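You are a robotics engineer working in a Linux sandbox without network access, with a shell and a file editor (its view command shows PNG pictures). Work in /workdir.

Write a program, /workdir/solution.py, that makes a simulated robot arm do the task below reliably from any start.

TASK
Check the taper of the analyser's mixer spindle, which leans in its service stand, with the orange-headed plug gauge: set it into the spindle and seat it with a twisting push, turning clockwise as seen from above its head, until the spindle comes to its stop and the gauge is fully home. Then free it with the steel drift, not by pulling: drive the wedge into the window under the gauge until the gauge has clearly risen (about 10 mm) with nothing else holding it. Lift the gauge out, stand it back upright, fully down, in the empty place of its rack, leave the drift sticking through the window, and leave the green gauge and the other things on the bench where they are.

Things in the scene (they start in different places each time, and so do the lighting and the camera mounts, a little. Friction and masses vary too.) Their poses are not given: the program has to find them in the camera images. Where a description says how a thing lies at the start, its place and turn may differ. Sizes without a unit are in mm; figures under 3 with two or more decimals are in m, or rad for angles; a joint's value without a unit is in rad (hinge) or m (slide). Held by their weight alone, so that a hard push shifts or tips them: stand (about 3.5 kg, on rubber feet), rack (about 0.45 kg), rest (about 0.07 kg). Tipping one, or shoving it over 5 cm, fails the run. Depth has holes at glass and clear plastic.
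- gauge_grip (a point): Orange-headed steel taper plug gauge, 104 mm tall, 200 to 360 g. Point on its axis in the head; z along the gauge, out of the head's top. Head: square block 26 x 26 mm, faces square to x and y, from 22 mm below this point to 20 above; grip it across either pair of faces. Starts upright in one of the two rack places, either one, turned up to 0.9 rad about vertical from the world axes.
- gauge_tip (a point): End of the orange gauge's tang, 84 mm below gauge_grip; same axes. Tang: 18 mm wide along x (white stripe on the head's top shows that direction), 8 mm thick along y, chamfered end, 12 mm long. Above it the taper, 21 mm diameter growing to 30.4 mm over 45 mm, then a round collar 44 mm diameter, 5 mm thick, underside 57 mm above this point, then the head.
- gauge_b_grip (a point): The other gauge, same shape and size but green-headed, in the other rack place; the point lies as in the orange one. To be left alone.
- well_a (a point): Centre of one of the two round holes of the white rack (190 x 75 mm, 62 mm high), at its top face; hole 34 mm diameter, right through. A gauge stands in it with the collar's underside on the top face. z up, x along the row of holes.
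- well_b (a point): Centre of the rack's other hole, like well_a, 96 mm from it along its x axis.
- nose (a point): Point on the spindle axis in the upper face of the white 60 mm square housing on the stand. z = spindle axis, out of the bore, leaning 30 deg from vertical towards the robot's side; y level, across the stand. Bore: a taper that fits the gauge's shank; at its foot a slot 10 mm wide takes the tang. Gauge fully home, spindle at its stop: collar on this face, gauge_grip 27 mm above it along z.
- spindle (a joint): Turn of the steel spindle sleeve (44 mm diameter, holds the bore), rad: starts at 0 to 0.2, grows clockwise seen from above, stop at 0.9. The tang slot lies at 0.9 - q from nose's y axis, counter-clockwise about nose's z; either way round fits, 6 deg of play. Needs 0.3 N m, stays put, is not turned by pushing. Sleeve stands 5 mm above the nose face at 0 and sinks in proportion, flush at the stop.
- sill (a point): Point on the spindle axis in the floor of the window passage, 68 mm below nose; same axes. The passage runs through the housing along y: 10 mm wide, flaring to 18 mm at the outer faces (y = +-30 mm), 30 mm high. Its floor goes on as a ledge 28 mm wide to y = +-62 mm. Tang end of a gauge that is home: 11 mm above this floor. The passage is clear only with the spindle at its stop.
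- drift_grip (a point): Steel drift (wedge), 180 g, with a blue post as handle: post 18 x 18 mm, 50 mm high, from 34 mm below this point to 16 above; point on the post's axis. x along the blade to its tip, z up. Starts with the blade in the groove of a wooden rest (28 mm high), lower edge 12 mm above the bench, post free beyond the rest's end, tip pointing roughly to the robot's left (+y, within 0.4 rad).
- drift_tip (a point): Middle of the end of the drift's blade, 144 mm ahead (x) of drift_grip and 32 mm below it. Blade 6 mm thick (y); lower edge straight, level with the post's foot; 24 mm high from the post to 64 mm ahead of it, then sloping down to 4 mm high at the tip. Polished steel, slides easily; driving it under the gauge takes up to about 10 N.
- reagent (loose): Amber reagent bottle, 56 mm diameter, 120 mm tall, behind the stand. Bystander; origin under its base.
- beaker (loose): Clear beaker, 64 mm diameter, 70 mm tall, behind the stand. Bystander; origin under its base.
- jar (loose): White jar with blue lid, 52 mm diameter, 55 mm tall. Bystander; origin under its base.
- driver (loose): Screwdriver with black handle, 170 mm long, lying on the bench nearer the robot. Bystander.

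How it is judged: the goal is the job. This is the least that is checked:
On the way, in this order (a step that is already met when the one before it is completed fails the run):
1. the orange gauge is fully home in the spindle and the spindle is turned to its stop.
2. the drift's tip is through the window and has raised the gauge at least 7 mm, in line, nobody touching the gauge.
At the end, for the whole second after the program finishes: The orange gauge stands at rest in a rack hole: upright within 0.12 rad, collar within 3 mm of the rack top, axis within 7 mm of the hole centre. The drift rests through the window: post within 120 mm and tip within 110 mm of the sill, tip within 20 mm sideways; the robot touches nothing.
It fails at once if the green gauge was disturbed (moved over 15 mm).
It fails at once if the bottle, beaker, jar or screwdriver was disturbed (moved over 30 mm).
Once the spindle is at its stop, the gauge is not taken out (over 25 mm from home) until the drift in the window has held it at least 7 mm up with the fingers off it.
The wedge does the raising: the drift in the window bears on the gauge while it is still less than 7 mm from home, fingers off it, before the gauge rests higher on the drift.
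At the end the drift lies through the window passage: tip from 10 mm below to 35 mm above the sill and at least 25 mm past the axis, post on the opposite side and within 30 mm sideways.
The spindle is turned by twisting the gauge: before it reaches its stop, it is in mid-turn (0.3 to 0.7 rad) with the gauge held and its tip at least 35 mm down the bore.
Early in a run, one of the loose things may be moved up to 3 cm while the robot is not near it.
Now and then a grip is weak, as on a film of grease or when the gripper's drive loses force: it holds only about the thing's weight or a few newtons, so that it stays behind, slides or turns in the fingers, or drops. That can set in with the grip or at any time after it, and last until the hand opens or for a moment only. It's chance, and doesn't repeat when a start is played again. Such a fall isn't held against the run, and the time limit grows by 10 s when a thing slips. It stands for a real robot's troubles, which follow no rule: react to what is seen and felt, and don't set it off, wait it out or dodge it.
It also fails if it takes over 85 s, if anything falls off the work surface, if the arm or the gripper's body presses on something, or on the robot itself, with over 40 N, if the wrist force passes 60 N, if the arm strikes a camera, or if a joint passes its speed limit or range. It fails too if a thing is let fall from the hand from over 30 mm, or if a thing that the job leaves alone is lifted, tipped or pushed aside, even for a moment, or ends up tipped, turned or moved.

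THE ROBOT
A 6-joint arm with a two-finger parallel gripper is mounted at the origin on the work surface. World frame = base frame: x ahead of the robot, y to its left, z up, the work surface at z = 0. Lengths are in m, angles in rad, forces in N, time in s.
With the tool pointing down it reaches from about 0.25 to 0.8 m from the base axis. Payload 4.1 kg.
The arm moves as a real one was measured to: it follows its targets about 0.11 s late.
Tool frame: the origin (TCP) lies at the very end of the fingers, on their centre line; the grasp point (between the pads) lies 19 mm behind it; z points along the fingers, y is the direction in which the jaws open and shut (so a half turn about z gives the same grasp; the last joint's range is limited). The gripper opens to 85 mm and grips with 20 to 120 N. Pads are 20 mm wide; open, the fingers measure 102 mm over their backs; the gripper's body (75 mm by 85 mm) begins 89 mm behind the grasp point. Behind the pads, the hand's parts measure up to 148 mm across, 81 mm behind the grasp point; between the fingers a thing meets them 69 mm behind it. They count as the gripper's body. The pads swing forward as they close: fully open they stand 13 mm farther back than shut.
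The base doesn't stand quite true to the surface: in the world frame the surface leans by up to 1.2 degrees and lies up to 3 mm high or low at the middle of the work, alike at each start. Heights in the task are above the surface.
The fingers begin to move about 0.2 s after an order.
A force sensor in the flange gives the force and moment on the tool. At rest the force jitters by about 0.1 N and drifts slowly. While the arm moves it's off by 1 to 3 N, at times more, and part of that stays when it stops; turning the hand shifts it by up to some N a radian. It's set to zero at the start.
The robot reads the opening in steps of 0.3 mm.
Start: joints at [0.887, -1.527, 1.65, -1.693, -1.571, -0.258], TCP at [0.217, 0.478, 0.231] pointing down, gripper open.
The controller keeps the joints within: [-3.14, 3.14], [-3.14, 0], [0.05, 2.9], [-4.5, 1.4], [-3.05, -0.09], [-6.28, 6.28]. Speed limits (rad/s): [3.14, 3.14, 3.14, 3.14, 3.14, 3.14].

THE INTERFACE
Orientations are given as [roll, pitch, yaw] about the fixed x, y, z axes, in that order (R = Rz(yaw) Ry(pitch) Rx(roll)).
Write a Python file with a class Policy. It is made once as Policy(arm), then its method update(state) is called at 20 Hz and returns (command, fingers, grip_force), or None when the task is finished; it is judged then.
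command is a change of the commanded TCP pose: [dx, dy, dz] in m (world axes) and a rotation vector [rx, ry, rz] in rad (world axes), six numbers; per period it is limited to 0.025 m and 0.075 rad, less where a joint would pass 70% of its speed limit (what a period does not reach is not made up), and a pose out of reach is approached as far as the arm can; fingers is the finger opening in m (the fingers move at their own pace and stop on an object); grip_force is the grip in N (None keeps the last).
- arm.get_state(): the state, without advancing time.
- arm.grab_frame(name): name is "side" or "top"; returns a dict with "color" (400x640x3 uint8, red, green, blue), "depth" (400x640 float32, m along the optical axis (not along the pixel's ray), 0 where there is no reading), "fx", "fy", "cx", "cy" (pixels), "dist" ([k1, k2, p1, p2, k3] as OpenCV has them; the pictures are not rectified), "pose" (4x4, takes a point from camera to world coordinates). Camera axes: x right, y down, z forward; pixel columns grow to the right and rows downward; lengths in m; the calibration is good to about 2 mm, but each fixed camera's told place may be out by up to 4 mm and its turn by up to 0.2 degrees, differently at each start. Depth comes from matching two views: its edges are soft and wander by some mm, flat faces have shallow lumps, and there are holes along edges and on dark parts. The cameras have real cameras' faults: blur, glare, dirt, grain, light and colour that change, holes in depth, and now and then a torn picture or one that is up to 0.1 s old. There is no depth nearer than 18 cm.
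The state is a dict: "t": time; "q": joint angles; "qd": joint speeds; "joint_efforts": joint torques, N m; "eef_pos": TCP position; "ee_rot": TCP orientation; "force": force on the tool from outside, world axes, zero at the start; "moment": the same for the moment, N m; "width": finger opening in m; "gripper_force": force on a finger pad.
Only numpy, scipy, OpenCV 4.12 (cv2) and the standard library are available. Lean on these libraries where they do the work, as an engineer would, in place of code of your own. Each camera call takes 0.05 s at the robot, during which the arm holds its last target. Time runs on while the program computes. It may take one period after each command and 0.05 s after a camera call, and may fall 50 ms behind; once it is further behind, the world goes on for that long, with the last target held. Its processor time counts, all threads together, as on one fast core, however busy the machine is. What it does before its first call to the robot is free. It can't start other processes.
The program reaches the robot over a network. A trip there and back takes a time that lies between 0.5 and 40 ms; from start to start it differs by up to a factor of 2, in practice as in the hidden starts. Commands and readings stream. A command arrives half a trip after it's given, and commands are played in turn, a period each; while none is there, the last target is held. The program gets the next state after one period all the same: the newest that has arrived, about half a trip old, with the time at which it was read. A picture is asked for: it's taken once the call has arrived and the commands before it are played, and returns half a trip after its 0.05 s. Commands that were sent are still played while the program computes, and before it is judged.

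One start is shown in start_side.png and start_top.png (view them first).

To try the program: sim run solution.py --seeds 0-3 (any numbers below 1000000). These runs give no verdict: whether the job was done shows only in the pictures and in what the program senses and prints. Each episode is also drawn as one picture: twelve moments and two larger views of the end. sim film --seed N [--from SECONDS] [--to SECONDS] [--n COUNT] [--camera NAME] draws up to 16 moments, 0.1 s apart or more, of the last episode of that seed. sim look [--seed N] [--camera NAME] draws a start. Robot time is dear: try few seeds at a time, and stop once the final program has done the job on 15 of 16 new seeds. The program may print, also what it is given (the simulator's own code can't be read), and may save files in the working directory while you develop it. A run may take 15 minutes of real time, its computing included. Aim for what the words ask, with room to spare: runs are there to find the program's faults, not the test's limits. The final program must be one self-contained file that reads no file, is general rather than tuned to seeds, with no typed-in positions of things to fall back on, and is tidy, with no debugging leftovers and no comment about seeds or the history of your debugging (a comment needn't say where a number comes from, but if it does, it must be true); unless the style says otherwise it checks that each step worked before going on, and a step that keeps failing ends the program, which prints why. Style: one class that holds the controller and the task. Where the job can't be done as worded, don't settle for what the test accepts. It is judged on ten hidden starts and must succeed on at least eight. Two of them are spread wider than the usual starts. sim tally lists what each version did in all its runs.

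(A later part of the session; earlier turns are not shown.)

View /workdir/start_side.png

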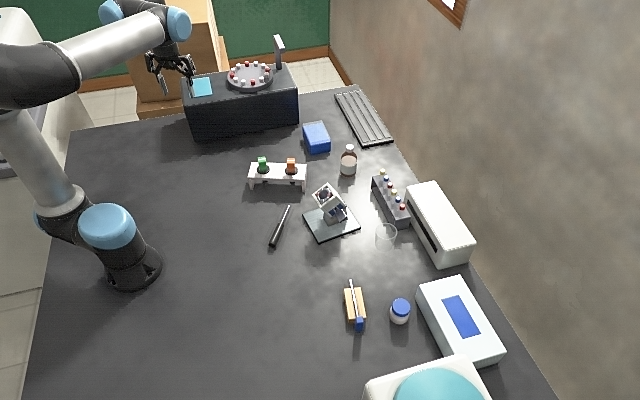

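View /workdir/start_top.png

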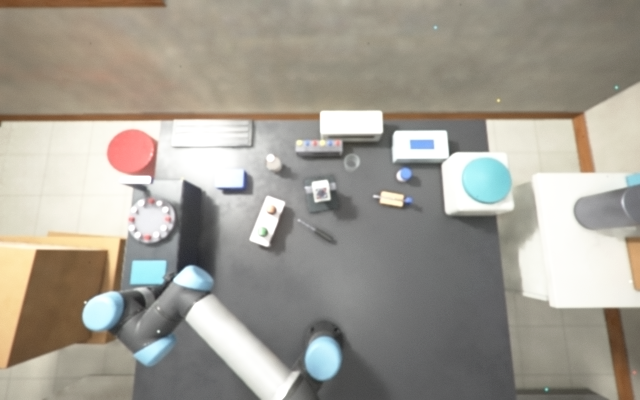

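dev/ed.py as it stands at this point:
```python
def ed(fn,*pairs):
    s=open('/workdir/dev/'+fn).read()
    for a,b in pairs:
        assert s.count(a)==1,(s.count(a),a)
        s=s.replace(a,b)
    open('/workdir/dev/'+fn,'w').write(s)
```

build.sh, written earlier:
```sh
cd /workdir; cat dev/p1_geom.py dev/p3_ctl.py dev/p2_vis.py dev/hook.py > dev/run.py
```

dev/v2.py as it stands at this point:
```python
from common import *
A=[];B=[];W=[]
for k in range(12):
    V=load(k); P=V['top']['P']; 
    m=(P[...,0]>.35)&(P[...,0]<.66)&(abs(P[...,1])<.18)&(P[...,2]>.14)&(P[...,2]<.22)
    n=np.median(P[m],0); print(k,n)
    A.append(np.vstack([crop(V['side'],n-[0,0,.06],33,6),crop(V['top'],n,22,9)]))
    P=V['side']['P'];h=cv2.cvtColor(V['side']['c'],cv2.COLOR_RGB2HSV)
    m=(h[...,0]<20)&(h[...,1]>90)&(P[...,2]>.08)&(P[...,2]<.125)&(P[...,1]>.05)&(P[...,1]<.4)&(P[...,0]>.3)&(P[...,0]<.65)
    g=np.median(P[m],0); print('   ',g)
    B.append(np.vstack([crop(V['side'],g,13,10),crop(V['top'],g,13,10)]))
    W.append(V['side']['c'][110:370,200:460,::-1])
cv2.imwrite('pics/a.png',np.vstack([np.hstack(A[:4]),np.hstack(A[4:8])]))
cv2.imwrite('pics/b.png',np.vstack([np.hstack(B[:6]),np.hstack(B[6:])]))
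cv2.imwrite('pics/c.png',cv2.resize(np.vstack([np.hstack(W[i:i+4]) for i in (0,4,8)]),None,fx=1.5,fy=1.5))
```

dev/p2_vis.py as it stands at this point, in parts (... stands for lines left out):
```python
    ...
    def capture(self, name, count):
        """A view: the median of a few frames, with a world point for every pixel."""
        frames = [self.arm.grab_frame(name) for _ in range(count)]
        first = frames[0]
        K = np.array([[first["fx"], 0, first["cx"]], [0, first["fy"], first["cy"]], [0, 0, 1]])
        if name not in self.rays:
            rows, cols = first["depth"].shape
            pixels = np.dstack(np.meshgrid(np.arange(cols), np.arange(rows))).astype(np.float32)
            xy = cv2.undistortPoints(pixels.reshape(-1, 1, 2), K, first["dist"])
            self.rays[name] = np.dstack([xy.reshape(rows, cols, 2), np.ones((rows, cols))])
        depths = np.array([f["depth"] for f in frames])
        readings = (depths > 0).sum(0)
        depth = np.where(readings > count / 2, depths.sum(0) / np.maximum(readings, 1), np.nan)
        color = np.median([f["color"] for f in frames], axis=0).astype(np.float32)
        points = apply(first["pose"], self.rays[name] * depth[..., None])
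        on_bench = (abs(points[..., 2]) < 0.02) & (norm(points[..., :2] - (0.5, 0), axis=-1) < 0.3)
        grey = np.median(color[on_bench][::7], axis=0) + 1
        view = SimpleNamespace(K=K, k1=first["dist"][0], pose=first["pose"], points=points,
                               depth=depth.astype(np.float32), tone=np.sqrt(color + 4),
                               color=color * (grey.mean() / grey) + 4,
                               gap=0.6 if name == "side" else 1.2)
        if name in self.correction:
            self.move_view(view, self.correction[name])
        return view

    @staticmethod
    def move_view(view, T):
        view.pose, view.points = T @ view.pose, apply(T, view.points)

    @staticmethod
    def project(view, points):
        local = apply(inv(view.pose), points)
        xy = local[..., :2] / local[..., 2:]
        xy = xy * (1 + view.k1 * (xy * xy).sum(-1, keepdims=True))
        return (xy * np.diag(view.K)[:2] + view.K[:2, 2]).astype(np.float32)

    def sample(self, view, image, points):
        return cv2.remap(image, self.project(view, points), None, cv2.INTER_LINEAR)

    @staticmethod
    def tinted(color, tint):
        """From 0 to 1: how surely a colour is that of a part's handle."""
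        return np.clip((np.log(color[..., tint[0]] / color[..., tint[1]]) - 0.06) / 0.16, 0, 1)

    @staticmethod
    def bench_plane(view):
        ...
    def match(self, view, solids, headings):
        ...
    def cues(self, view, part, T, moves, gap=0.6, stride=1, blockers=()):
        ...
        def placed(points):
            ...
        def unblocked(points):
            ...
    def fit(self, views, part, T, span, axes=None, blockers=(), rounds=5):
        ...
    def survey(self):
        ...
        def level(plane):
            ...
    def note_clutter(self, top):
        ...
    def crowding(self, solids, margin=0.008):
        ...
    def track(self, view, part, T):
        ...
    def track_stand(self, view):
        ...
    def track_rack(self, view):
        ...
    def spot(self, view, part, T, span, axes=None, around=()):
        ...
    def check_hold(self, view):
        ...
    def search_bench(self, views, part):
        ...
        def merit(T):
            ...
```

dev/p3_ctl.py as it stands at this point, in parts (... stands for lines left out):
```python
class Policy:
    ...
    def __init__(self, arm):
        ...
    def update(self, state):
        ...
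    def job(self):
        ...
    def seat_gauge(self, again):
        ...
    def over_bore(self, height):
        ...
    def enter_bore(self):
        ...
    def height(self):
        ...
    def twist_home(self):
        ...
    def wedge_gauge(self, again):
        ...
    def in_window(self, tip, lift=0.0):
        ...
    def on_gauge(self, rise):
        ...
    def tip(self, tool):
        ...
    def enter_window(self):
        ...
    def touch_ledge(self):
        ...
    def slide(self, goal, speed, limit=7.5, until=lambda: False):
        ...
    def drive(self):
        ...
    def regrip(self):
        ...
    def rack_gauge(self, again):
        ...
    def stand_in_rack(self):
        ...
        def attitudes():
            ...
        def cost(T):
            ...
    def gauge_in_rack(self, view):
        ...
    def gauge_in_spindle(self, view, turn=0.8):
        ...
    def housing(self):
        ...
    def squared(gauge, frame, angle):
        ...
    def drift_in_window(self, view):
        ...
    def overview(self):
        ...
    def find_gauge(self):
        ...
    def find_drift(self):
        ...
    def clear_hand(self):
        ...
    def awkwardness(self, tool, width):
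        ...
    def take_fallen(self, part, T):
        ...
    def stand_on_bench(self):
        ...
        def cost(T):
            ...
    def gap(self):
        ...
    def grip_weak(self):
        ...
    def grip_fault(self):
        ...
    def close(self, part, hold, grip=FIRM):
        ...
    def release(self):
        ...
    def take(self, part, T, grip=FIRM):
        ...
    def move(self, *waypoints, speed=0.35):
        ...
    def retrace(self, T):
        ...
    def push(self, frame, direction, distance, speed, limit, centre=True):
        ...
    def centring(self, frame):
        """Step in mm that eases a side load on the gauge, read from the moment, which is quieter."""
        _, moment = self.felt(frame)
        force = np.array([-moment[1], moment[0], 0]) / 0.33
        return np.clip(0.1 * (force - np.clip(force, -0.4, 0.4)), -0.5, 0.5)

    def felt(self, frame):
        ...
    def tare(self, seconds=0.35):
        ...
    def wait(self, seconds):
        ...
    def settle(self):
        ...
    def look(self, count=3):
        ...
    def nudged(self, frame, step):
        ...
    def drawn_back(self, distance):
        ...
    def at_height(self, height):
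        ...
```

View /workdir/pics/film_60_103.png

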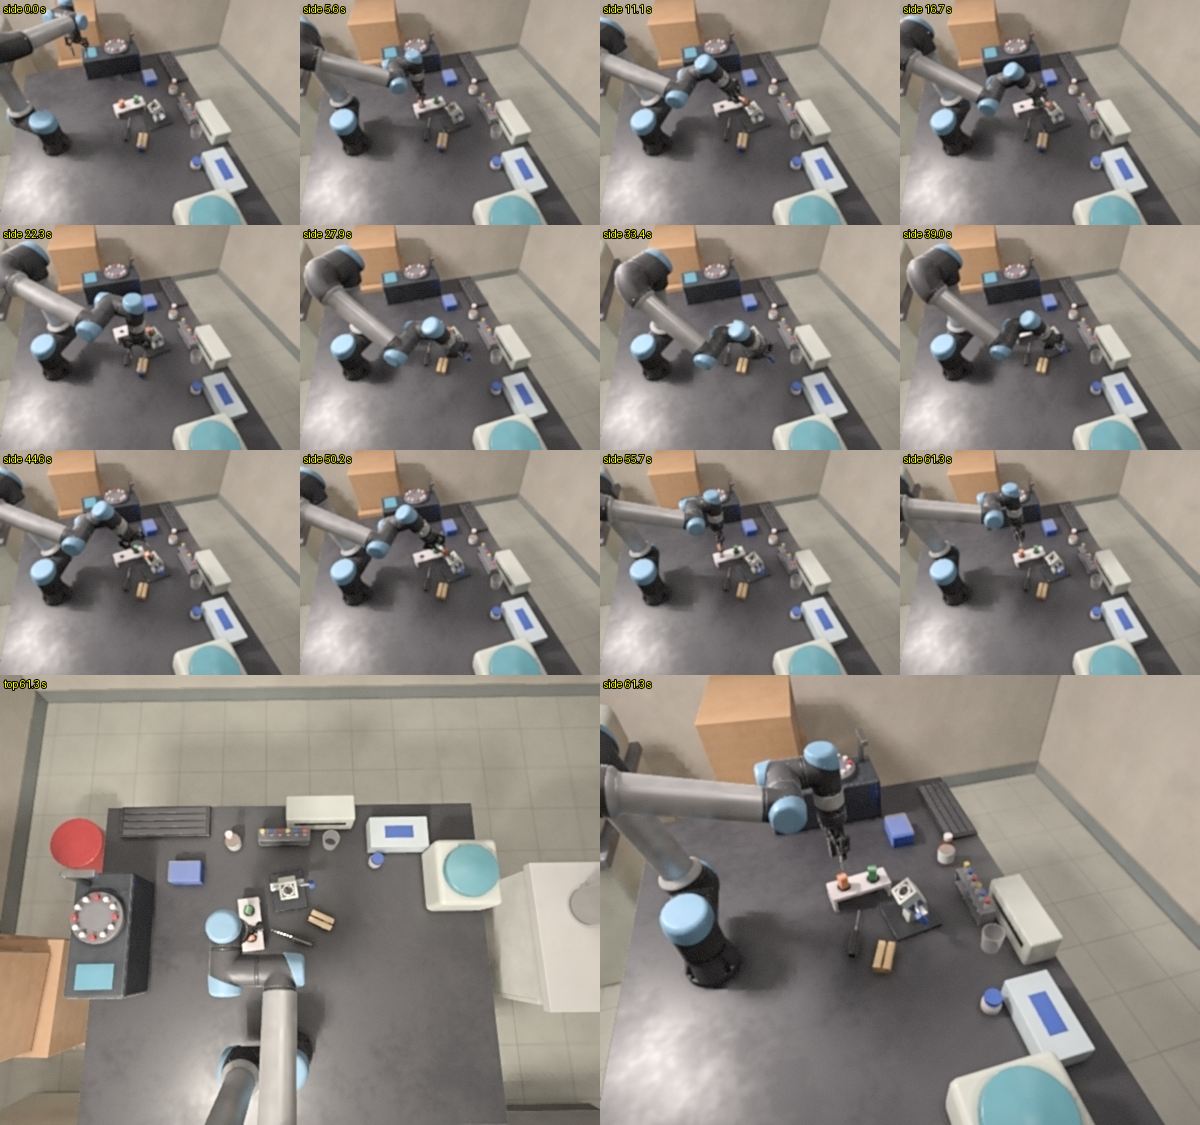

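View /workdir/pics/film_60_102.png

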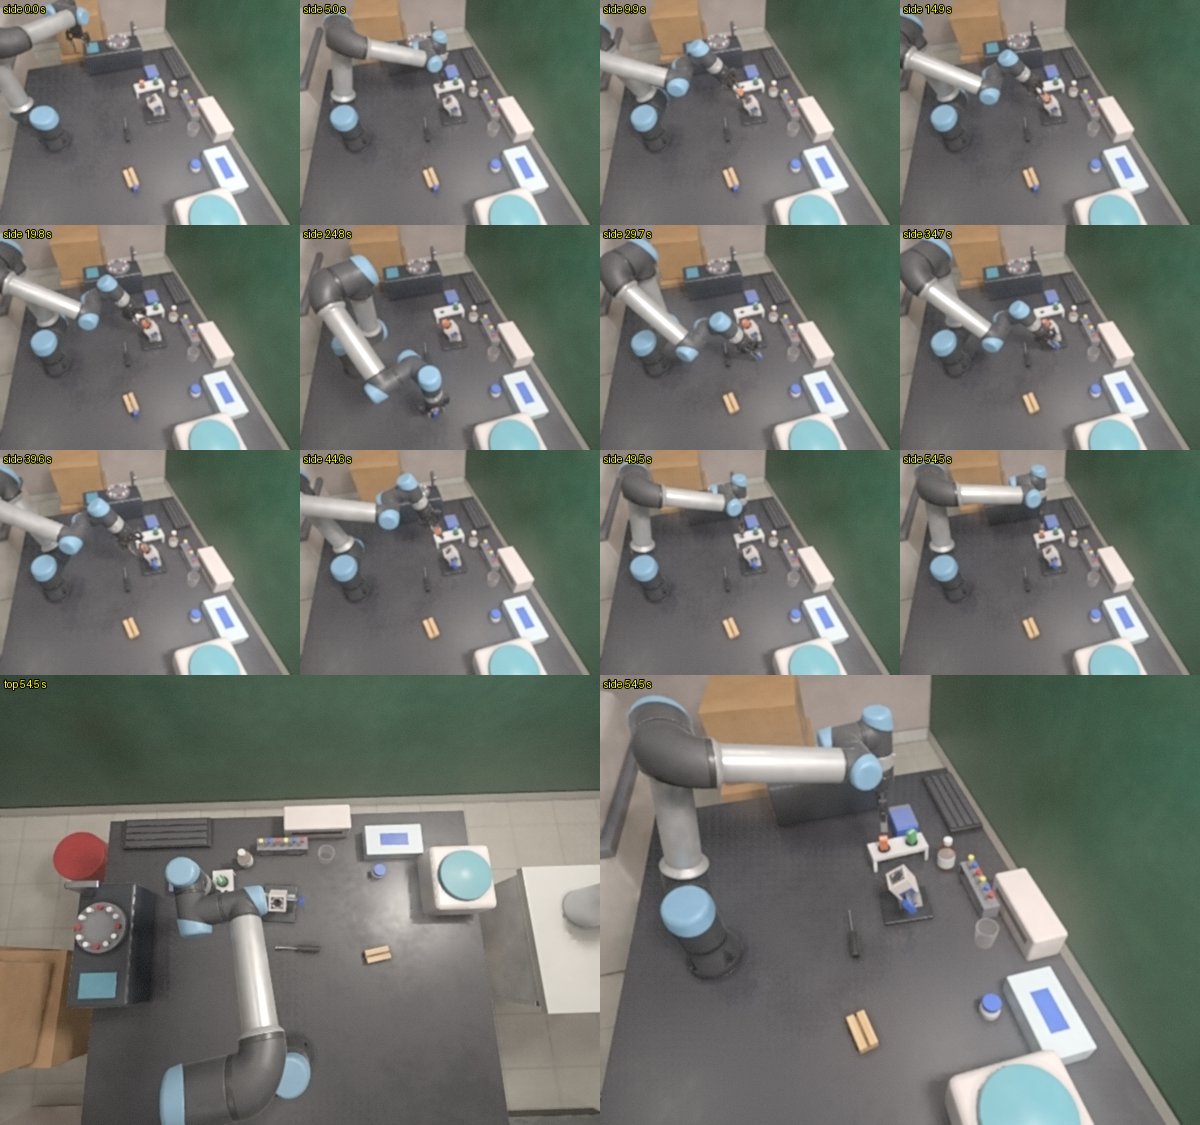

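```bash
cd /workdir; sim run solution.py --seeds 104-107
```

```text
seed 104: ran (2.29 s, 0.56 s of it while the program computed)
  peaks (forces smoothed over 0.04 s; joint_speed as a share of its limit): {'wrist_N': 0.02, 'joint_speed': 0.0}
  printed:
    Stopped at 0.0 s: cannot find the orange gauge in the rack
seed 105: ran (54.28 s, 1.48 s of it while the program computed)
  peaks (forces smoothed over 0.04 s; joint_speed as a share of its limit): {'wrist_N': 14.64, 'joint_speed': 0.42}
  printed:
    Gauge seen 6.9 mm up, the drift's tip 58 mm past the axis.
    Done at 52.8 s.
seed 106: ran (52.56 s, 1.54 s of it while the program computed)
  peaks (forces smoothed over 0.04 s; joint_speed as a share of its limit): {'wrist_N': 15.66, 'joint_speed': 0.46}
  printed:
    Gauge seen 9.0 mm up, the drift's tip 59 mm past the axis.
    Done at 51.1 s.
seed 107: ran (55.29 s, 1.62 s of it while the program computed)
  peaks (forces smoothed over 0.04 s; joint_speed as a share of its limit): {'wrist_N': 18.11, 'joint_speed': 0.34}
  printed:
    Gauge seen 9.7 mm up, the drift's tip 59 mm past the axis.
    Done at 53.8 s.
seed 105 drawn, picture: /workdir/pics/film_64_105.png
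seed 106 drawn, picture: /workdir/pics/film_64_106.png
seed 107 drawn, picture: /workdir/pics/film_64_107.png
4 run
```

```bash
cd /workdir; sim look --seed 104; cat dev/hook.py; cat dev/build.sh; ls dev data | head -120
```

```text
picture: /workdir/pics/look_3.png

import pickle, glob, os, time
np.set_printoptions(suppress=True, linewidth=200, precision=2)
def sketch(p,v,part,T,r=40,s=5):
    u=p.project(v,apply(T,visible_edges(part.solids,(inv(T)@v.pose)[:3,3])[0])); c=((u.min(0)+u.max(0))/2).round().astype(int).clip(r,[640-r,400-r])
    im=v.tone[c[1]-r:c[1]+r,c[0]-r:c[0]+r,::-1]**2-4; im=(255*(im.clip(0)/im.max())**.7).astype(np.uint8)
    im=cv2.resize(im,None,fx=s,fy=s,interpolation=cv2.INTER_CUBIC)
    for q in (u-c+r+.5)*s-.5: cv2.circle(im,tuple(q.round().astype(int)),1,(0,255,0),-1)
    return im
_P = Policy
class Policy(_P):
    def __init__(s, arm):
        s.log=[]; s.n=0; s.tag=''; s.frame=np.eye(4); _P.__init__(s, arm); s.dir='/workdir/data/r%06d'%(int.from_bytes(os.urandom(4))%10**6); os.makedirs(s.dir); print(s.dir); s.f=open(s.dir+'/log.pkl','wb'); s.tt=0; s.lt=''
    def note(s,kind,view,part,T,*info,**kw):
        print('   ',s.n,round(s.state['t'],1),kind,part.name,*info)
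        v=SimpleNamespace(K=view.K,k1=view.k1,pose=view.pose,gap=view.gap,depth=view.depth.astype(np.float32),raw=(view.tone**2-4).round().astype(np.uint8),wb=(view.color-4).mean((0,1))/(view.tone**2-4).mean((0,1)))
        pickle.dump((kind,vars(v),part.name,T,kw,s.nose),open(s.dir+'/%02d.pkl'%s.n,'wb')); s.n+=1
    def update(s, st):
        r=_P.update(s, st)
        s.tt=s.tt+1 if s.tag==s.lt else 0; s.lt=s.tag
        pickle.dump((s.tag, st, s.tcp, s.command, s.recent[-1]-s.bias, s.frame),s.f); s.f.flush()
        if r is not None and 'inject' in globals(): r=inject(s,r)
        return r
cd /workdir; cat dev/p1_geom.py dev/p3_ctl.py dev/p2_vis.py dev/hook.py > dev/run.py
data:
cap0.pkl
cap1.pkl
cap10.pkl
cap11.pkl
cap2.pkl
cap3.pkl
cap4.pkl
cap5.pkl
cap6.pkl
cap7.pkl
cap8.pkl
cap9.pkl
init.pkl
inj_A.txt
inj_B.txt
inj_C.txt
inj_D.txt
inj_E.txt
inj_F.txt
inj_G.txt
probe.pkl
r016552
r082347
r093545
r098845
r128402
r143322
r145836
r182875
r214361
r219647
r248119
r254564
r280957
r321646
r340620
r373625
r381488
r401428
r408317
r425674
r446086
r463318
r484989
r533611
r572232
r623689
r632398
r678037
r747760
r780204
r819826
r862244
r986019
run000.pkl
run001.pkl
run002.pkl
run003.pkl

dev:
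build.sh
cap.py
common.py
ed.py
f1.py
f2.py
f3.py
final.sh
hook.py
inj.sh
inj_A.py
inj_B.py
inj_C.py
inj_D.py
inj_E.py
inj_F.py
inj_G.py
lib.py
ov.py
p1_geom.py
p2_vis.py
p3_ctl.py
pl.py
probe.py
probe_ctl.py
q90.py
rise.py
roof.py
run.py
sh.py
slow.py
tv.py
v.py
v2.py
v3.py
vis.py
yaw.py
```

View /workdir/pics/look_3.png

```bash
cd /workdir; cat dev/cap.py; cat dev/tv.py; ls -la data/cap0.pkl
```

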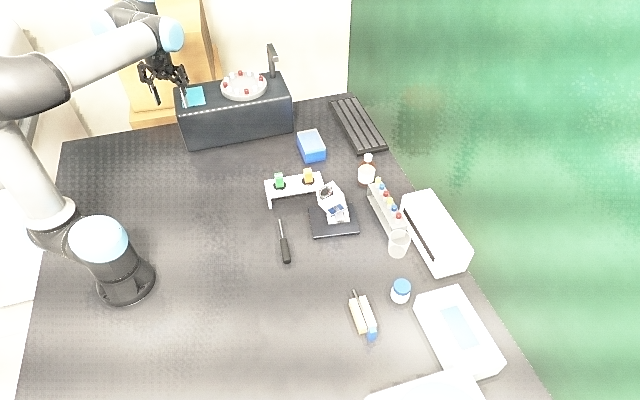

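```text
import numpy as np, pickle, time, os, glob
class Policy:
    def __init__(s, arm):
        s.arm=arm
    def update(s, st):
        fr={n:[s.arm.grab_frame(n) for i in range(6)] for n in ('side','top')}
        k=len(glob.glob('/workdir/data/cap*.pkl'))
        pickle.dump((st,fr),open(f'/workdir/data/cap{k}.pkl','wb'))
        print(k,st, s.arm.get_state()['t'])
        for n in fr:
            f=fr[n][0]; print(n,{k:v for k,v in f.items() if k not in('color','depth')})
        return None
import pickle,time,sys
src=open('dev/p1_geom.py').read()+'class Policy:\n'+open('dev/p2_vis.py').read()
exec(src)
class Arm:
    def __init__(s,k): s.fr=pickle.load(open(f'data/cap{k}.pkl','rb'))[1]; s.i=0
    def grab_frame(s,n): s.i+=1; return s.fr[n][s.i%6]
def draw(p,v,parts,T,r,s,hide=()):
    u=p.project(v,apply(T,visible_edges(parts,(inv(T)@v.pose)[:3,3],hide)[0])); c=((u.min(0)+u.max(0))/2).round().astype(int)
    im=v.color[c[1]-r:c[1]+r,c[0]-r:c[0]+r,::-1]; im=(255*(im/im.max())**.7).astype(np.uint8)
    im=cv2.resize(im,None,fx=s,fy=s,interpolation=cv2.INTER_CUBIC)
    for q in (u-c+r+.5)*s-.5: cv2.circle(im,tuple(q.round().astype(int)),1,(255,0,0),-1)
    return im
if __name__=='__main__':
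  A=[]
  for k in range(12):
    p=Policy(); p.arm=Arm(k); p.rays={}; t=time.process_time(); p.survey()
    print(k,round(time.process_time()-t,2),(inv(p.well)@p.gauge)[:3,3].round(4),round(heading(p.gauge),2),round(heading(p.well),2))
    V,st,ra,re=p.dbg
    A.append(np.vstack([draw(p,V['side'],GAUGE,p.gauge,13,10),draw(p,V['side'],RACK,ra,43,3)[np.r_[:258,:2]][:,np.r_[:258,:2]],draw(p,V['side'],STAND,st,43,3)[np.r_[:258,:2]][:,np.r_[:258,:2]]]))
  cv2.imwrite('pics/a.png',np.vstack([np.hstack(A[:6]),np.hstack(A[6:])]))
-rw-r--r-- 1 agent agent 21509379 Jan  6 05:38 data/cap0.pkl
```

```bash
cd /workdir; sim run dev/cap.py --seeds 104 | head -3 | cut -c1-200; ls data/cap12.pkl; mkdir -p data/looks; time (for s in $(seq 200 247); do f=$(sim look --seed $s | sed 's/picture: //'); mv $f data/looks/s$s.png; done); python3 - <<'E'
import cv2,numpy as np,glob
fs=sorted(glob.glob('data/looks/s*.png'))
ims=[]
for f in fs:
    im=cv2.imread(f)[120:360,220:440].copy(); cv2.putText(im,f[-7:-4],(2,14),0,.5,(0,0,255),1); ims.append(im)
cv2.imwrite('pics/a.png',np.vstack([np.hstack(ims[i:i+8]) for i in range(0,48,8)]))
E
```

```text
seed 104: ran (1.94 s)
  peaks (forces smoothed over 0.04 s; joint_speed as a share of its limit): {'wrist_N': 0.02, 'joint_speed': 0.0}
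  printed:
data/cap12.pkl

real	1m49.350s
user	0m1.477s
sys	0m0.578s
```

View /workdir/pics/a.png

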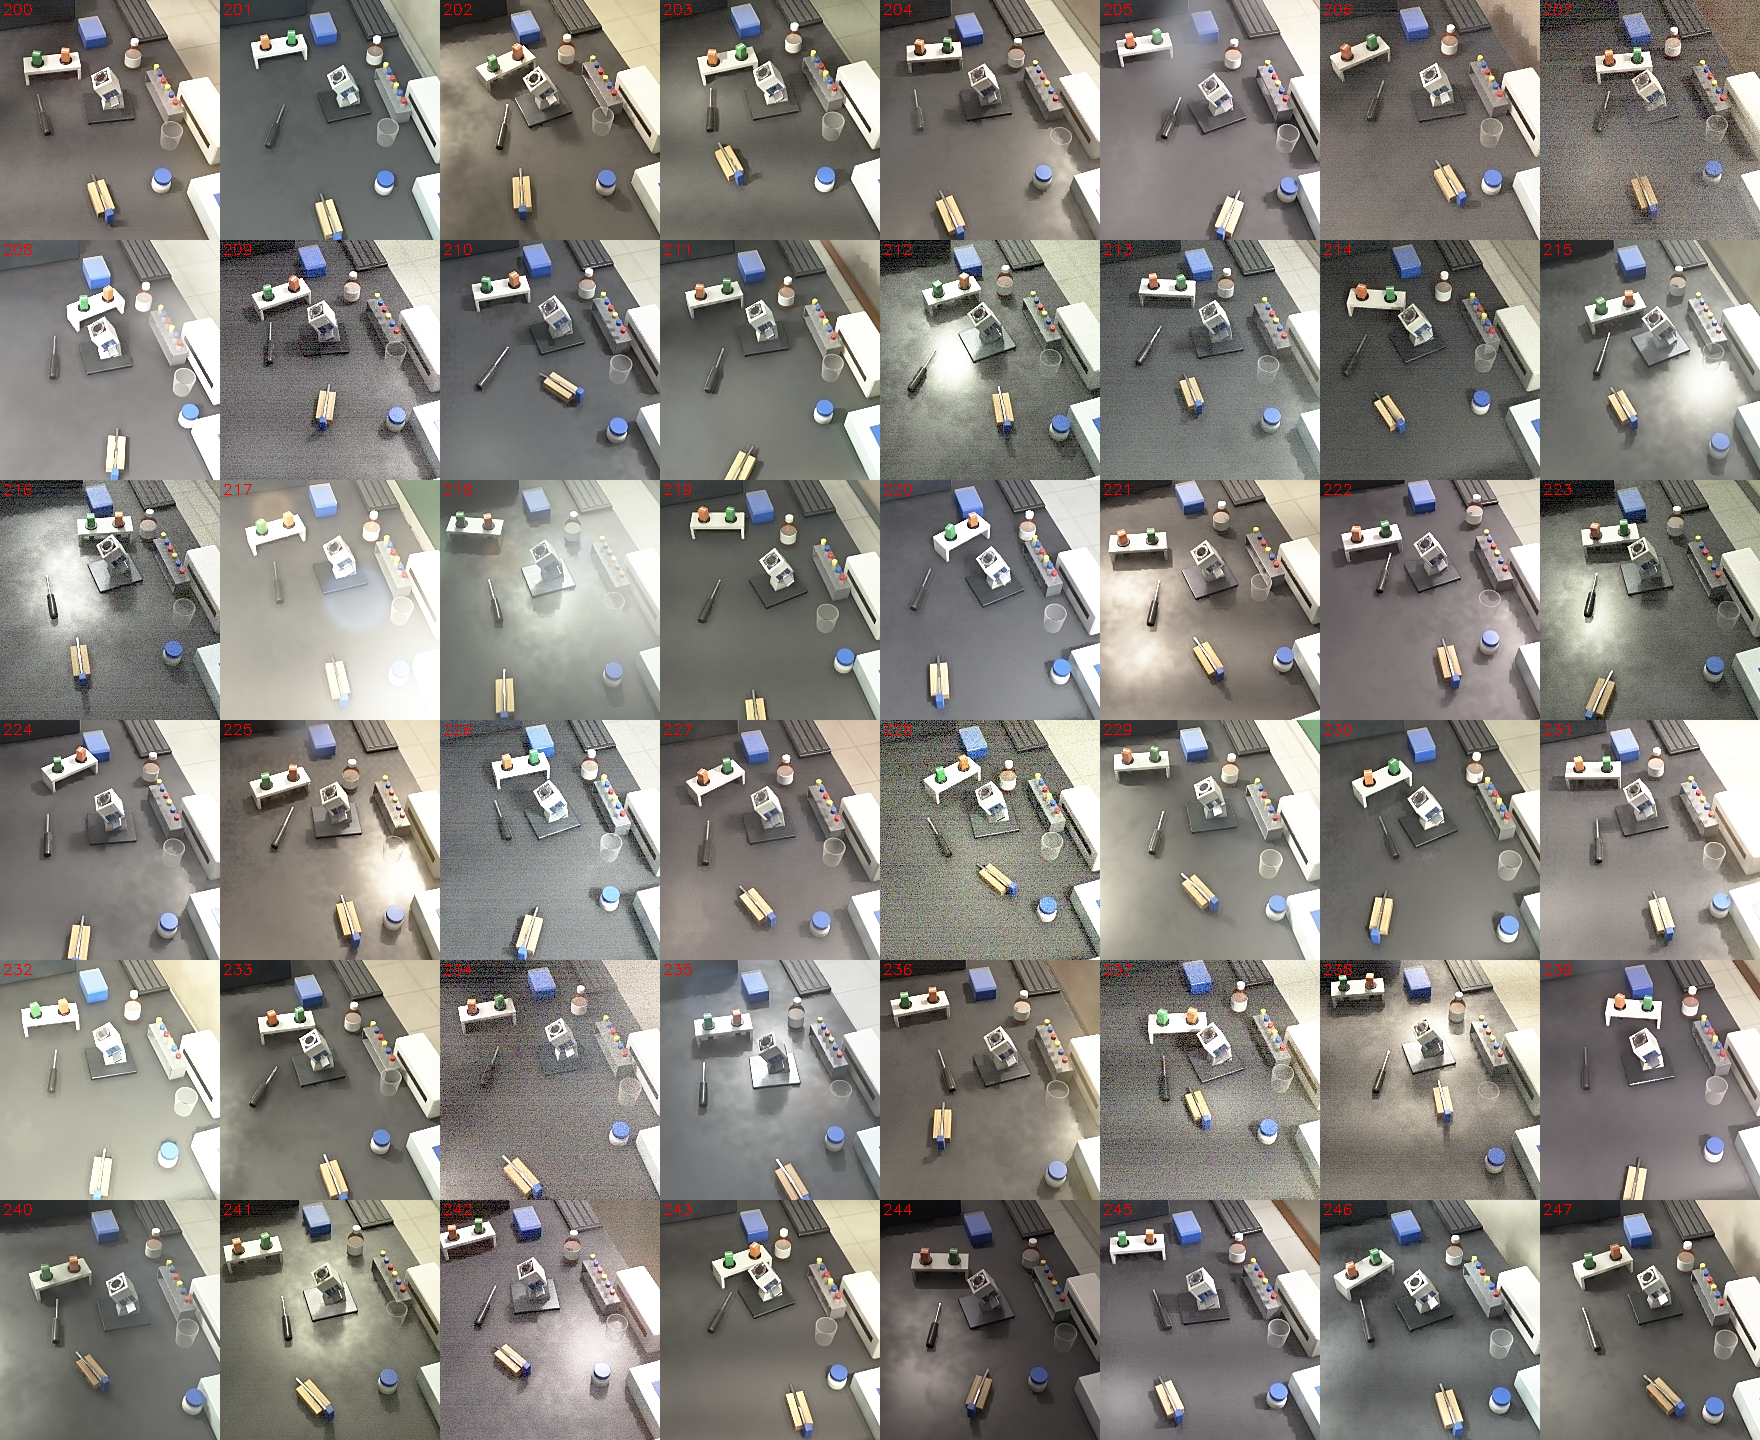

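```bash
cd /workdir; for s in 208 217 218 232 235 228 244; do sim run dev/cap.py --seeds $s | head -1; done; ls data/cap*.pkl
cat > dev/tv.py <<'E'
import pickle,time,sys
src=open('dev/p1_geom.py').read()+'class Policy:\n'+open('dev/p2_vis.py').read()
exec(src)
np.set_printoptions(suppress=True,precision=2,linewidth=200)
class Arm:
    def __init__(s,k): s.fr=pickle.load(open(f'data/cap{k}.pkl','rb'))[1]; s.i=0
    def grab_frame(s,n): s.i+=1; return s.fr[n][s.i%6]
def draw(p,v,parts,T,r,s,hide=(),dots=True):
    u=p.project(v,apply(T,visible_edges(parts,(inv(T)@v.pose)[:3,3],hide)[0])); c=((u.min(0)+u.max(0))/2).round().astype(int).clip(r,[640-r,400-r])
    im=(v.tone[c[1]-r:c[1]+r,c[0]-r:c[0]+r,::-1]**2-4).clip(0,255).astype(np.uint8)
    im=cv2.resize(im,None,fx=s,fy=s,interpolation=cv2.INTER_CUBIC)
    if dots:
      for q in (u-c+r+.5)*s-.5: cv2.circle(im,tuple(q.round().astype(int)),1,(0,0,255),-1)
    return im
def mk(k):
    p=Policy(); p.arm=Arm(k); p.rays={}; p.correction={}; p.note=lambda *a,**k:None
    V=[]; cap=p.capture
    p.capture=lambda n,c:(V.append(cap(n,c)),V[-1])[1]
    try: p.survey()
    except RuntimeError as e: print(k,e)
    return p,V
if __name__=='__main__':
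  A=[]
  for k in range(20):
    p,(side,top)=mk(k)
    for nm,v in(('side',side),('top',top)):
      out=[]
      for part,T in((GAUGE,p.rack@WELLS[0]),(GAUGE,p.rack@WELLS[1]),(DRIFT,p.rest@DRIFT_ON_REST)):
        P=apply(T,part.paint)[None]
        out+= [np.median(p.sample(v,v.color,P)[0],0).round().astype(int), round(float(p.tinted(p.sample(v,v.color,P),part.tint).mean()),2)]
      if nm=='side': print(k,nm,*out,((v.color-4).mean((0,1))/(v.tone**2-4).mean((0,1))))
    if k>=12: A.append(np.vstack([draw(p,side,RACK.solids,p.rack,44,5),draw(p,side,STAND.solids,p.stand,44,5),draw(p,side,REST.solids,p.rest,44,5)]))
  cv2.imwrite('pics/a.png',np.vstack([np.hstack(A[:4]),np.hstack(A[4:])])[::1])
  cv2.imwrite('pics/a.png',np.hstack(A[:4]));cv2.imwrite('pics/b.png',np.hstack(A[4:]))
E
python3 dev/tv.py | grep -v half
```

```text
seed 208: ran (1.96 s)
seed 217: ran (1.96 s)
seed 218: ran (1.97 s)
seed 232: ran (1.96 s)
seed 235: ran (1.94 s)
seed 228: ran (1.96 s)
seed 244: ran (1.94 s)
data/cap0.pkl
data/cap1.pkl
data/cap10.pkl
data/cap11.pkl
data/cap12.pkl
data/cap13.pkl
data/cap14.pkl
data/cap15.pkl
data/cap16.pkl
data/cap17.pkl
data/cap18.pkl
data/cap19.pkl
data/cap2.pkl
data/cap3.pkl
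data/cap4.pkl
data/cap5.pkl
data/cap6.pkl
data/cap7.pkl
data/cap8.pkl
data/cap9.pkl
0 side [168 133 100] 0.84 [ 87 127  89] 0.0 [55 64 99] 0.98 [0.97 0.98 1.05]
1 side [197 149 118] 0.86 [ 98 132 101] 0.0 [ 69  89 145] 1.0 [0.99 0.98 1.03]
2 side [168 114  88] 0.78 [103 138 111] 0.0 [44 57 93] 0.98 [0.91 0.98 1.13]
3 side [121 168 130] 0.0 [194 166 148] 0.7 [126 147 204] 0.99 [0.96 1.01 1.03]
4 side [ 95 122 100] 0.0 [180 143 126] 0.65 [ 49  58 104] 0.98 [0.98 1.01 1.01]
5 side [142 100  74] 0.86 [ 87 129  88] 0.0 [ 92 121 188] 1.0 [0.88 0.99 1.17]
6 side [41 68 44] 0.0 [84 55 39] 0.95 [14 17 36] 0.99 [0.95 1.01 1.04]
7 side [ 88 121  96] 0.0 [144 103  87] 0.73 [ 61  71 118] 1.0 [0.98 1.01 1.01]
8 side [152 113  90] 0.81 [119 163 126] 0.0 [117 134 189] 0.98 [1.   0.98 1.02]
9 side [142 216 152] 0.0 [247 193 139] 0.71 [138 158 222] 0.97 [1.   0.99 1.01]
10 side [156 114 101] 0.92 [112 147 115] 0.0 [ 95 111 158] 1.0 [0.98 0.99 1.04]
11 side [180 119  95] 0.96 [114 171 123] 0.0 [116 139 204] 1.0 [0.97 1.01 1.03]
12 cannot find the orange gauge in the rack
12 side [204 252 223] 0.0 [250 249 201] 0.01 [196 232 262] 0.82 [0.97 1.   1.04]
13 side [113 177 120] 0.0 [228 169 124] 0.91 [126 159 220] 0.97 [0.99 1.   1.01]
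14 side [188 229 185] 0.0 [249 225 180] 0.23 [222 234 262] 0.76 [0.97 0.98 1.05]
15 side [104 119 106] 0.0 [140 114 107] 0.64 [ 87  90 119] 0.88 [0.99 0.97 1.04]
16 side [186 240 199] 0.0 [251 227 186] 0.24 [201 233 265] 0.95 [0.97 0.97 1.06]
17 side [ 96 120 113] 0.0 [155 117 112] 0.71 [ 92 100 140] 1.0 [1.01 1.   0.99]
18 side [137 227 158] 0.0 [244 191 138] 0.77 [ 94 123 192] 0.99 [0.98 0.97 1.06]
19 side [85 59 44] 0.95 [47 61 46] 0.0 [26 33 56] 1.0 [0.94 1.02 1.05]
```

View /workdir/pics/a.png

View /workdir/pics/b.png

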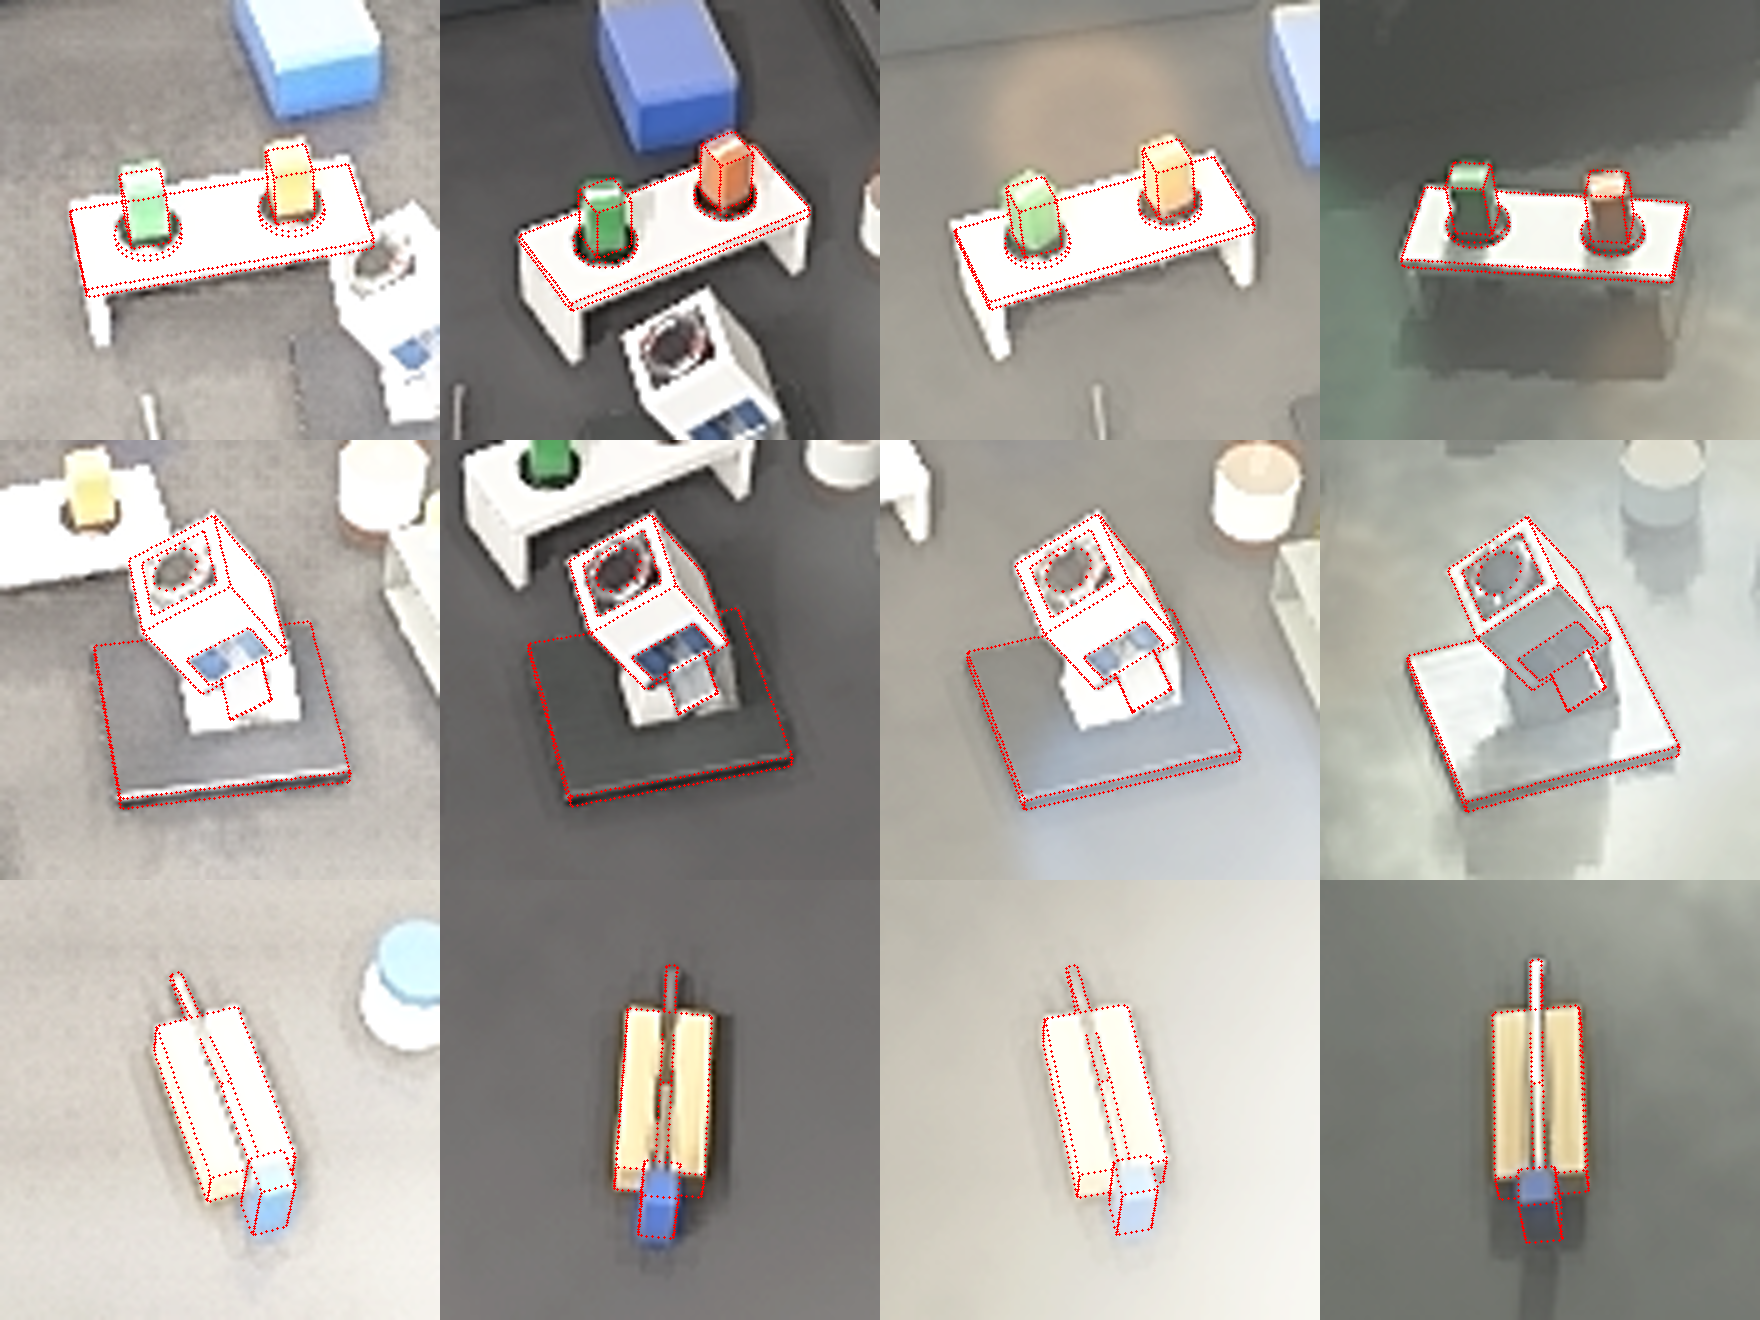

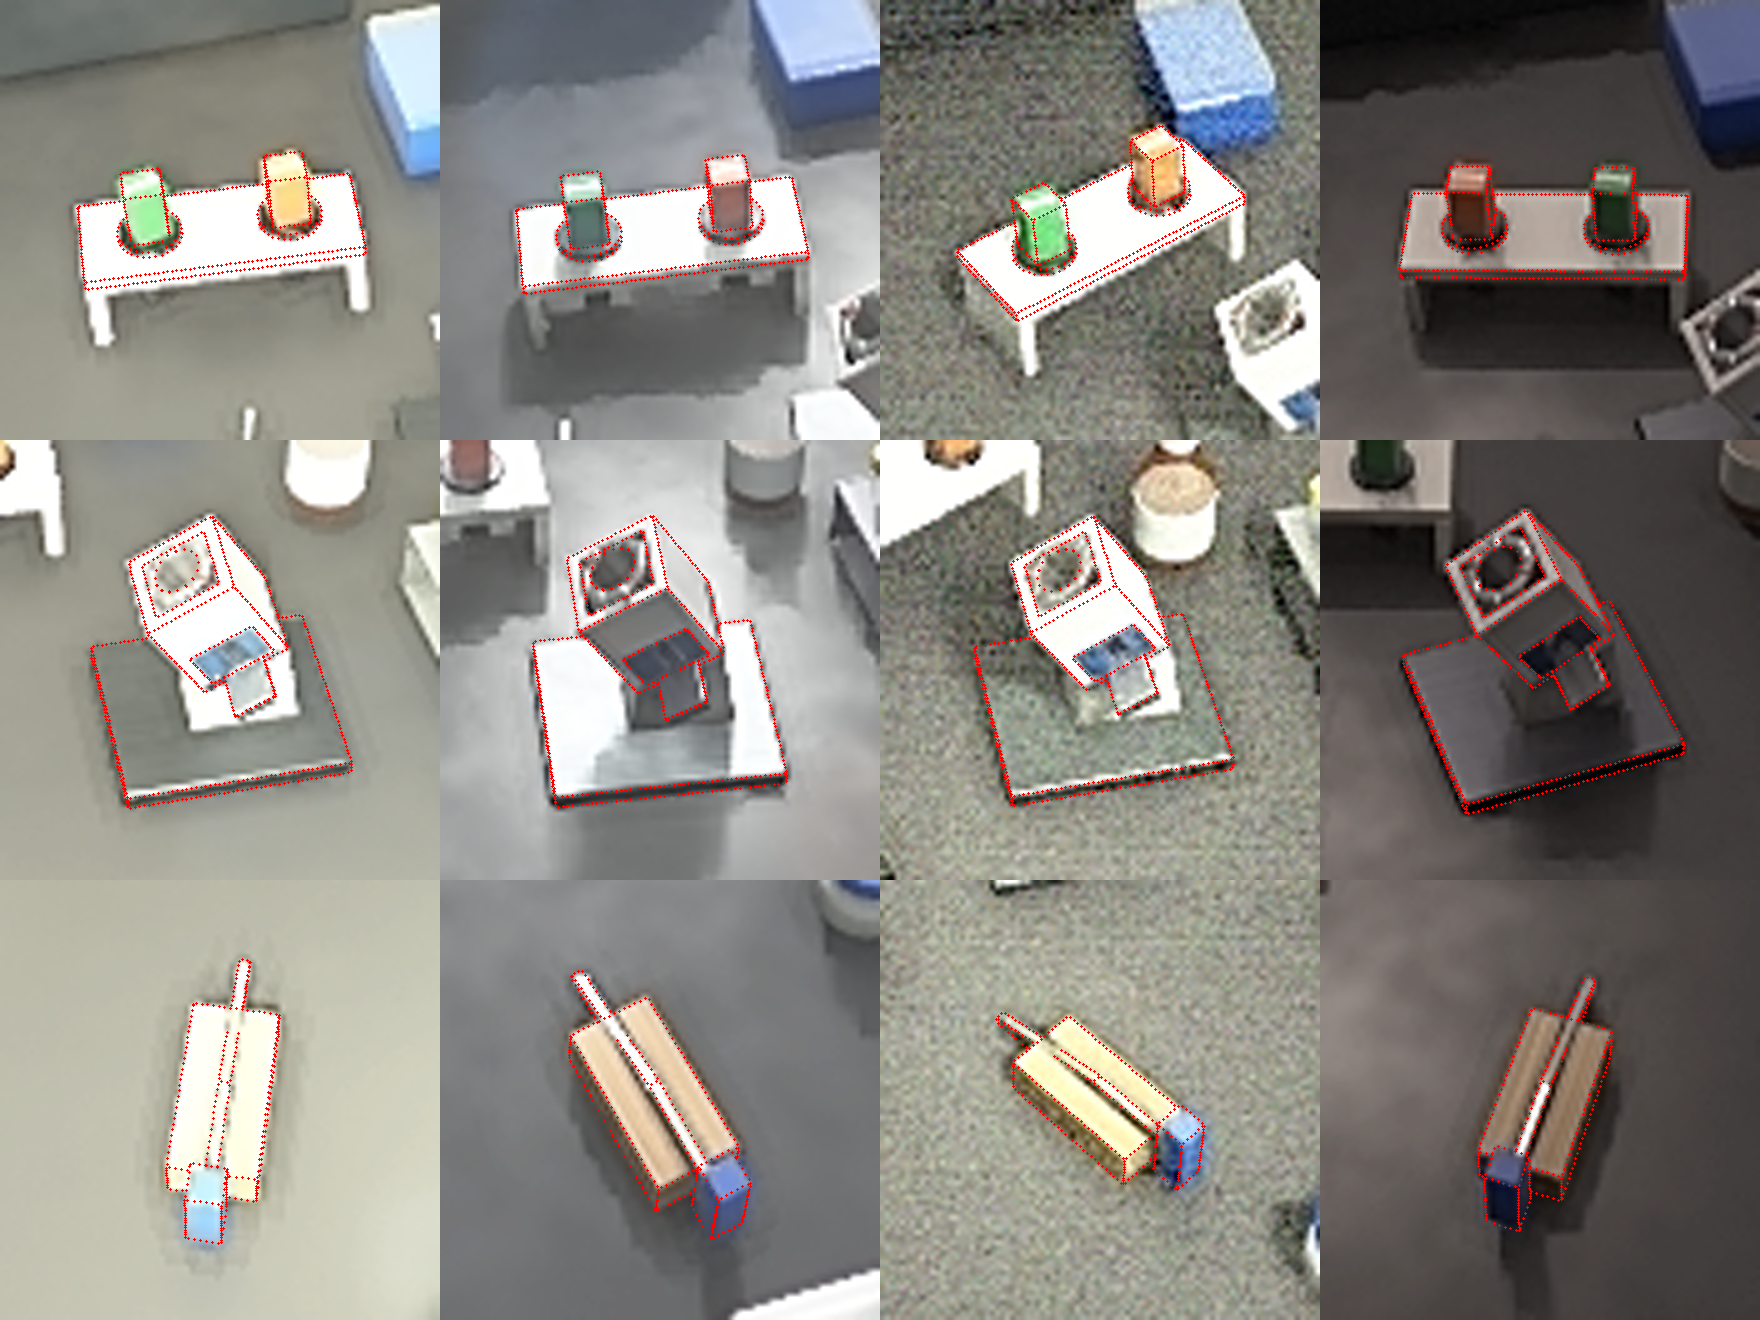

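```bash
cd /workdir/dev; python3 - <<'E'
from ed import ed
ed('p2_vis.py',
('''                               color=color * (grey.mean() / grey) + 4,
                               gap=0.6 if name == "side" else 1.2)
''','''                               color=self.balanced(color, grey), gap=0.6 if name == "side" else 1.2)
'''),
('''    @staticmethod
    def move_view(''','''    @staticmethod
    def balanced(color, grey):
        """White-balanced colours; an overexposed red or blue is extrapolated from the rest."""
        clipped = color > 238
        color = color * (grey.mean() / grey) + 4
        extrapolated = color[..., 1:2] ** 2 / color[..., ::-1]
        color = np.where(clipped, np.maximum(color, extrapolated), color)
        color[clipped.all(-1)] = 255
        return color

    @staticmethod
    def move_view('''))
ed('p3_ctl.py',('''"""Step in mm that eases a side load on the gauge, read from the moment, which is quieter."""''','''"""Step in mm that eases a side load on the gauge, read from the (quieter) moment."""'''))
E
cd ..; cat > dev/tv2.py <<'E'
exec(open('dev/tv.py').read().split("if __name__")[0])
A=[]
for k in range(20):
    p,(side,top)=mk(k)
    one=np.eye(4)[None]
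    g=[p.cues(side,GAUGE,p.rack@w,one)[:,0] for w in WELLS]; d=p.cues(side,DRIFT,p.drift,one)[:,0]
    print(k,*g,d,side.color.dtype)
    if k in(0,5,12,14,15,16,17,18):
        m=np.dstack([p.tinted(side.color,DRIFT.tint),0*side.depth,p.tinted(side.color,GAUGE.tint)])*255
        A.append(np.vstack([(side.tone**2-4)[120:360,220:440,::-1],m[120:360,220:440]]).clip(0,255).astype(np.uint8))
cv2.imwrite('pics/a.png',np.hstack(A))
E
python3 dev/tv2.py | grep -v half
```

View /workdir/pics/a.png

```text
0 [2.26 0.86 0.64] [2.59 0.   0.66] [2.23 0.98 0.82] float32
1 [2.66 0.88 0.64] [2.52 0.   0.63] [1.92 1.   0.84] float32
2 [2.34 0.82 0.59] [2.52 0.   0.61] [2.14 0.98 0.82] float32
3 [2.3 0.  0.5] [2.36 0.75 0.56] [1.94 0.99 0.72] float32
4 [2.13 0.   0.62] [2.11 0.65 0.64] [2.14 0.98 0.8 ] float32
5 [2.77 0.88 0.59] [2.62 0.   0.67] [2.01 1.   0.84] float32
6 [2.52 0.   0.64] [2.34 0.95 0.54] [1.68 0.99 0.72] float32
7 [2.3  0.   0.63] [2.19 0.77 0.6 ] [2.05 1.   0.82] float32
8 [2.38 0.83 0.61] [2.48 0.   0.48] [1.97 0.98 0.78] float32
9 [2.39 0.   0.59] [2.51 0.85 0.6 ] [1.65 0.97 0.82] float32
10 [2.13 0.92 0.59] [2.27 0.   0.55] [1.94 1.   0.75] float32
11 [2.5  0.97 0.58] [2.38 0.   0.5 ] [2.08 1.   0.84] float32
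12 [1.72 0.   0.41] [1.58 0.67 0.5 ] [1.19 0.86 0.83] float32
13 [2.23 0.   0.62] [2.54 0.94 0.61] [1.82 0.97 0.7 ] float32
14 [1.46 0.   0.45] [1.66 0.73 0.47] [1.09 0.74 0.72] float32
15 [2.02 0.   0.66] [1.69 0.64 0.58] [1.79 0.88 0.86] float32
16 [2.11 0.   0.64] [2.09 0.73 0.66] [1.39 0.95 0.75] float32
17 [2.13 0.   0.66] [2.12 0.71 0.67] [2.14 1.   0.86] float32
18 [2.16 0.   0.65] [2.23 0.83 0.58] [1.85 0.98 0.81] float32
19 [2.2  0.95 0.61] [2.01 0.   0.57] [2.45 1.   0.86] float32
/workdir/dev/tv2.py:10: RuntimeWarning: invalid value encountered in cast
  A.append(np.vstack([(side.tone**2-4)[120:360,220:440,::-1],m[120:360,220:440]]).clip(0,255).astype(np.uint8))
```

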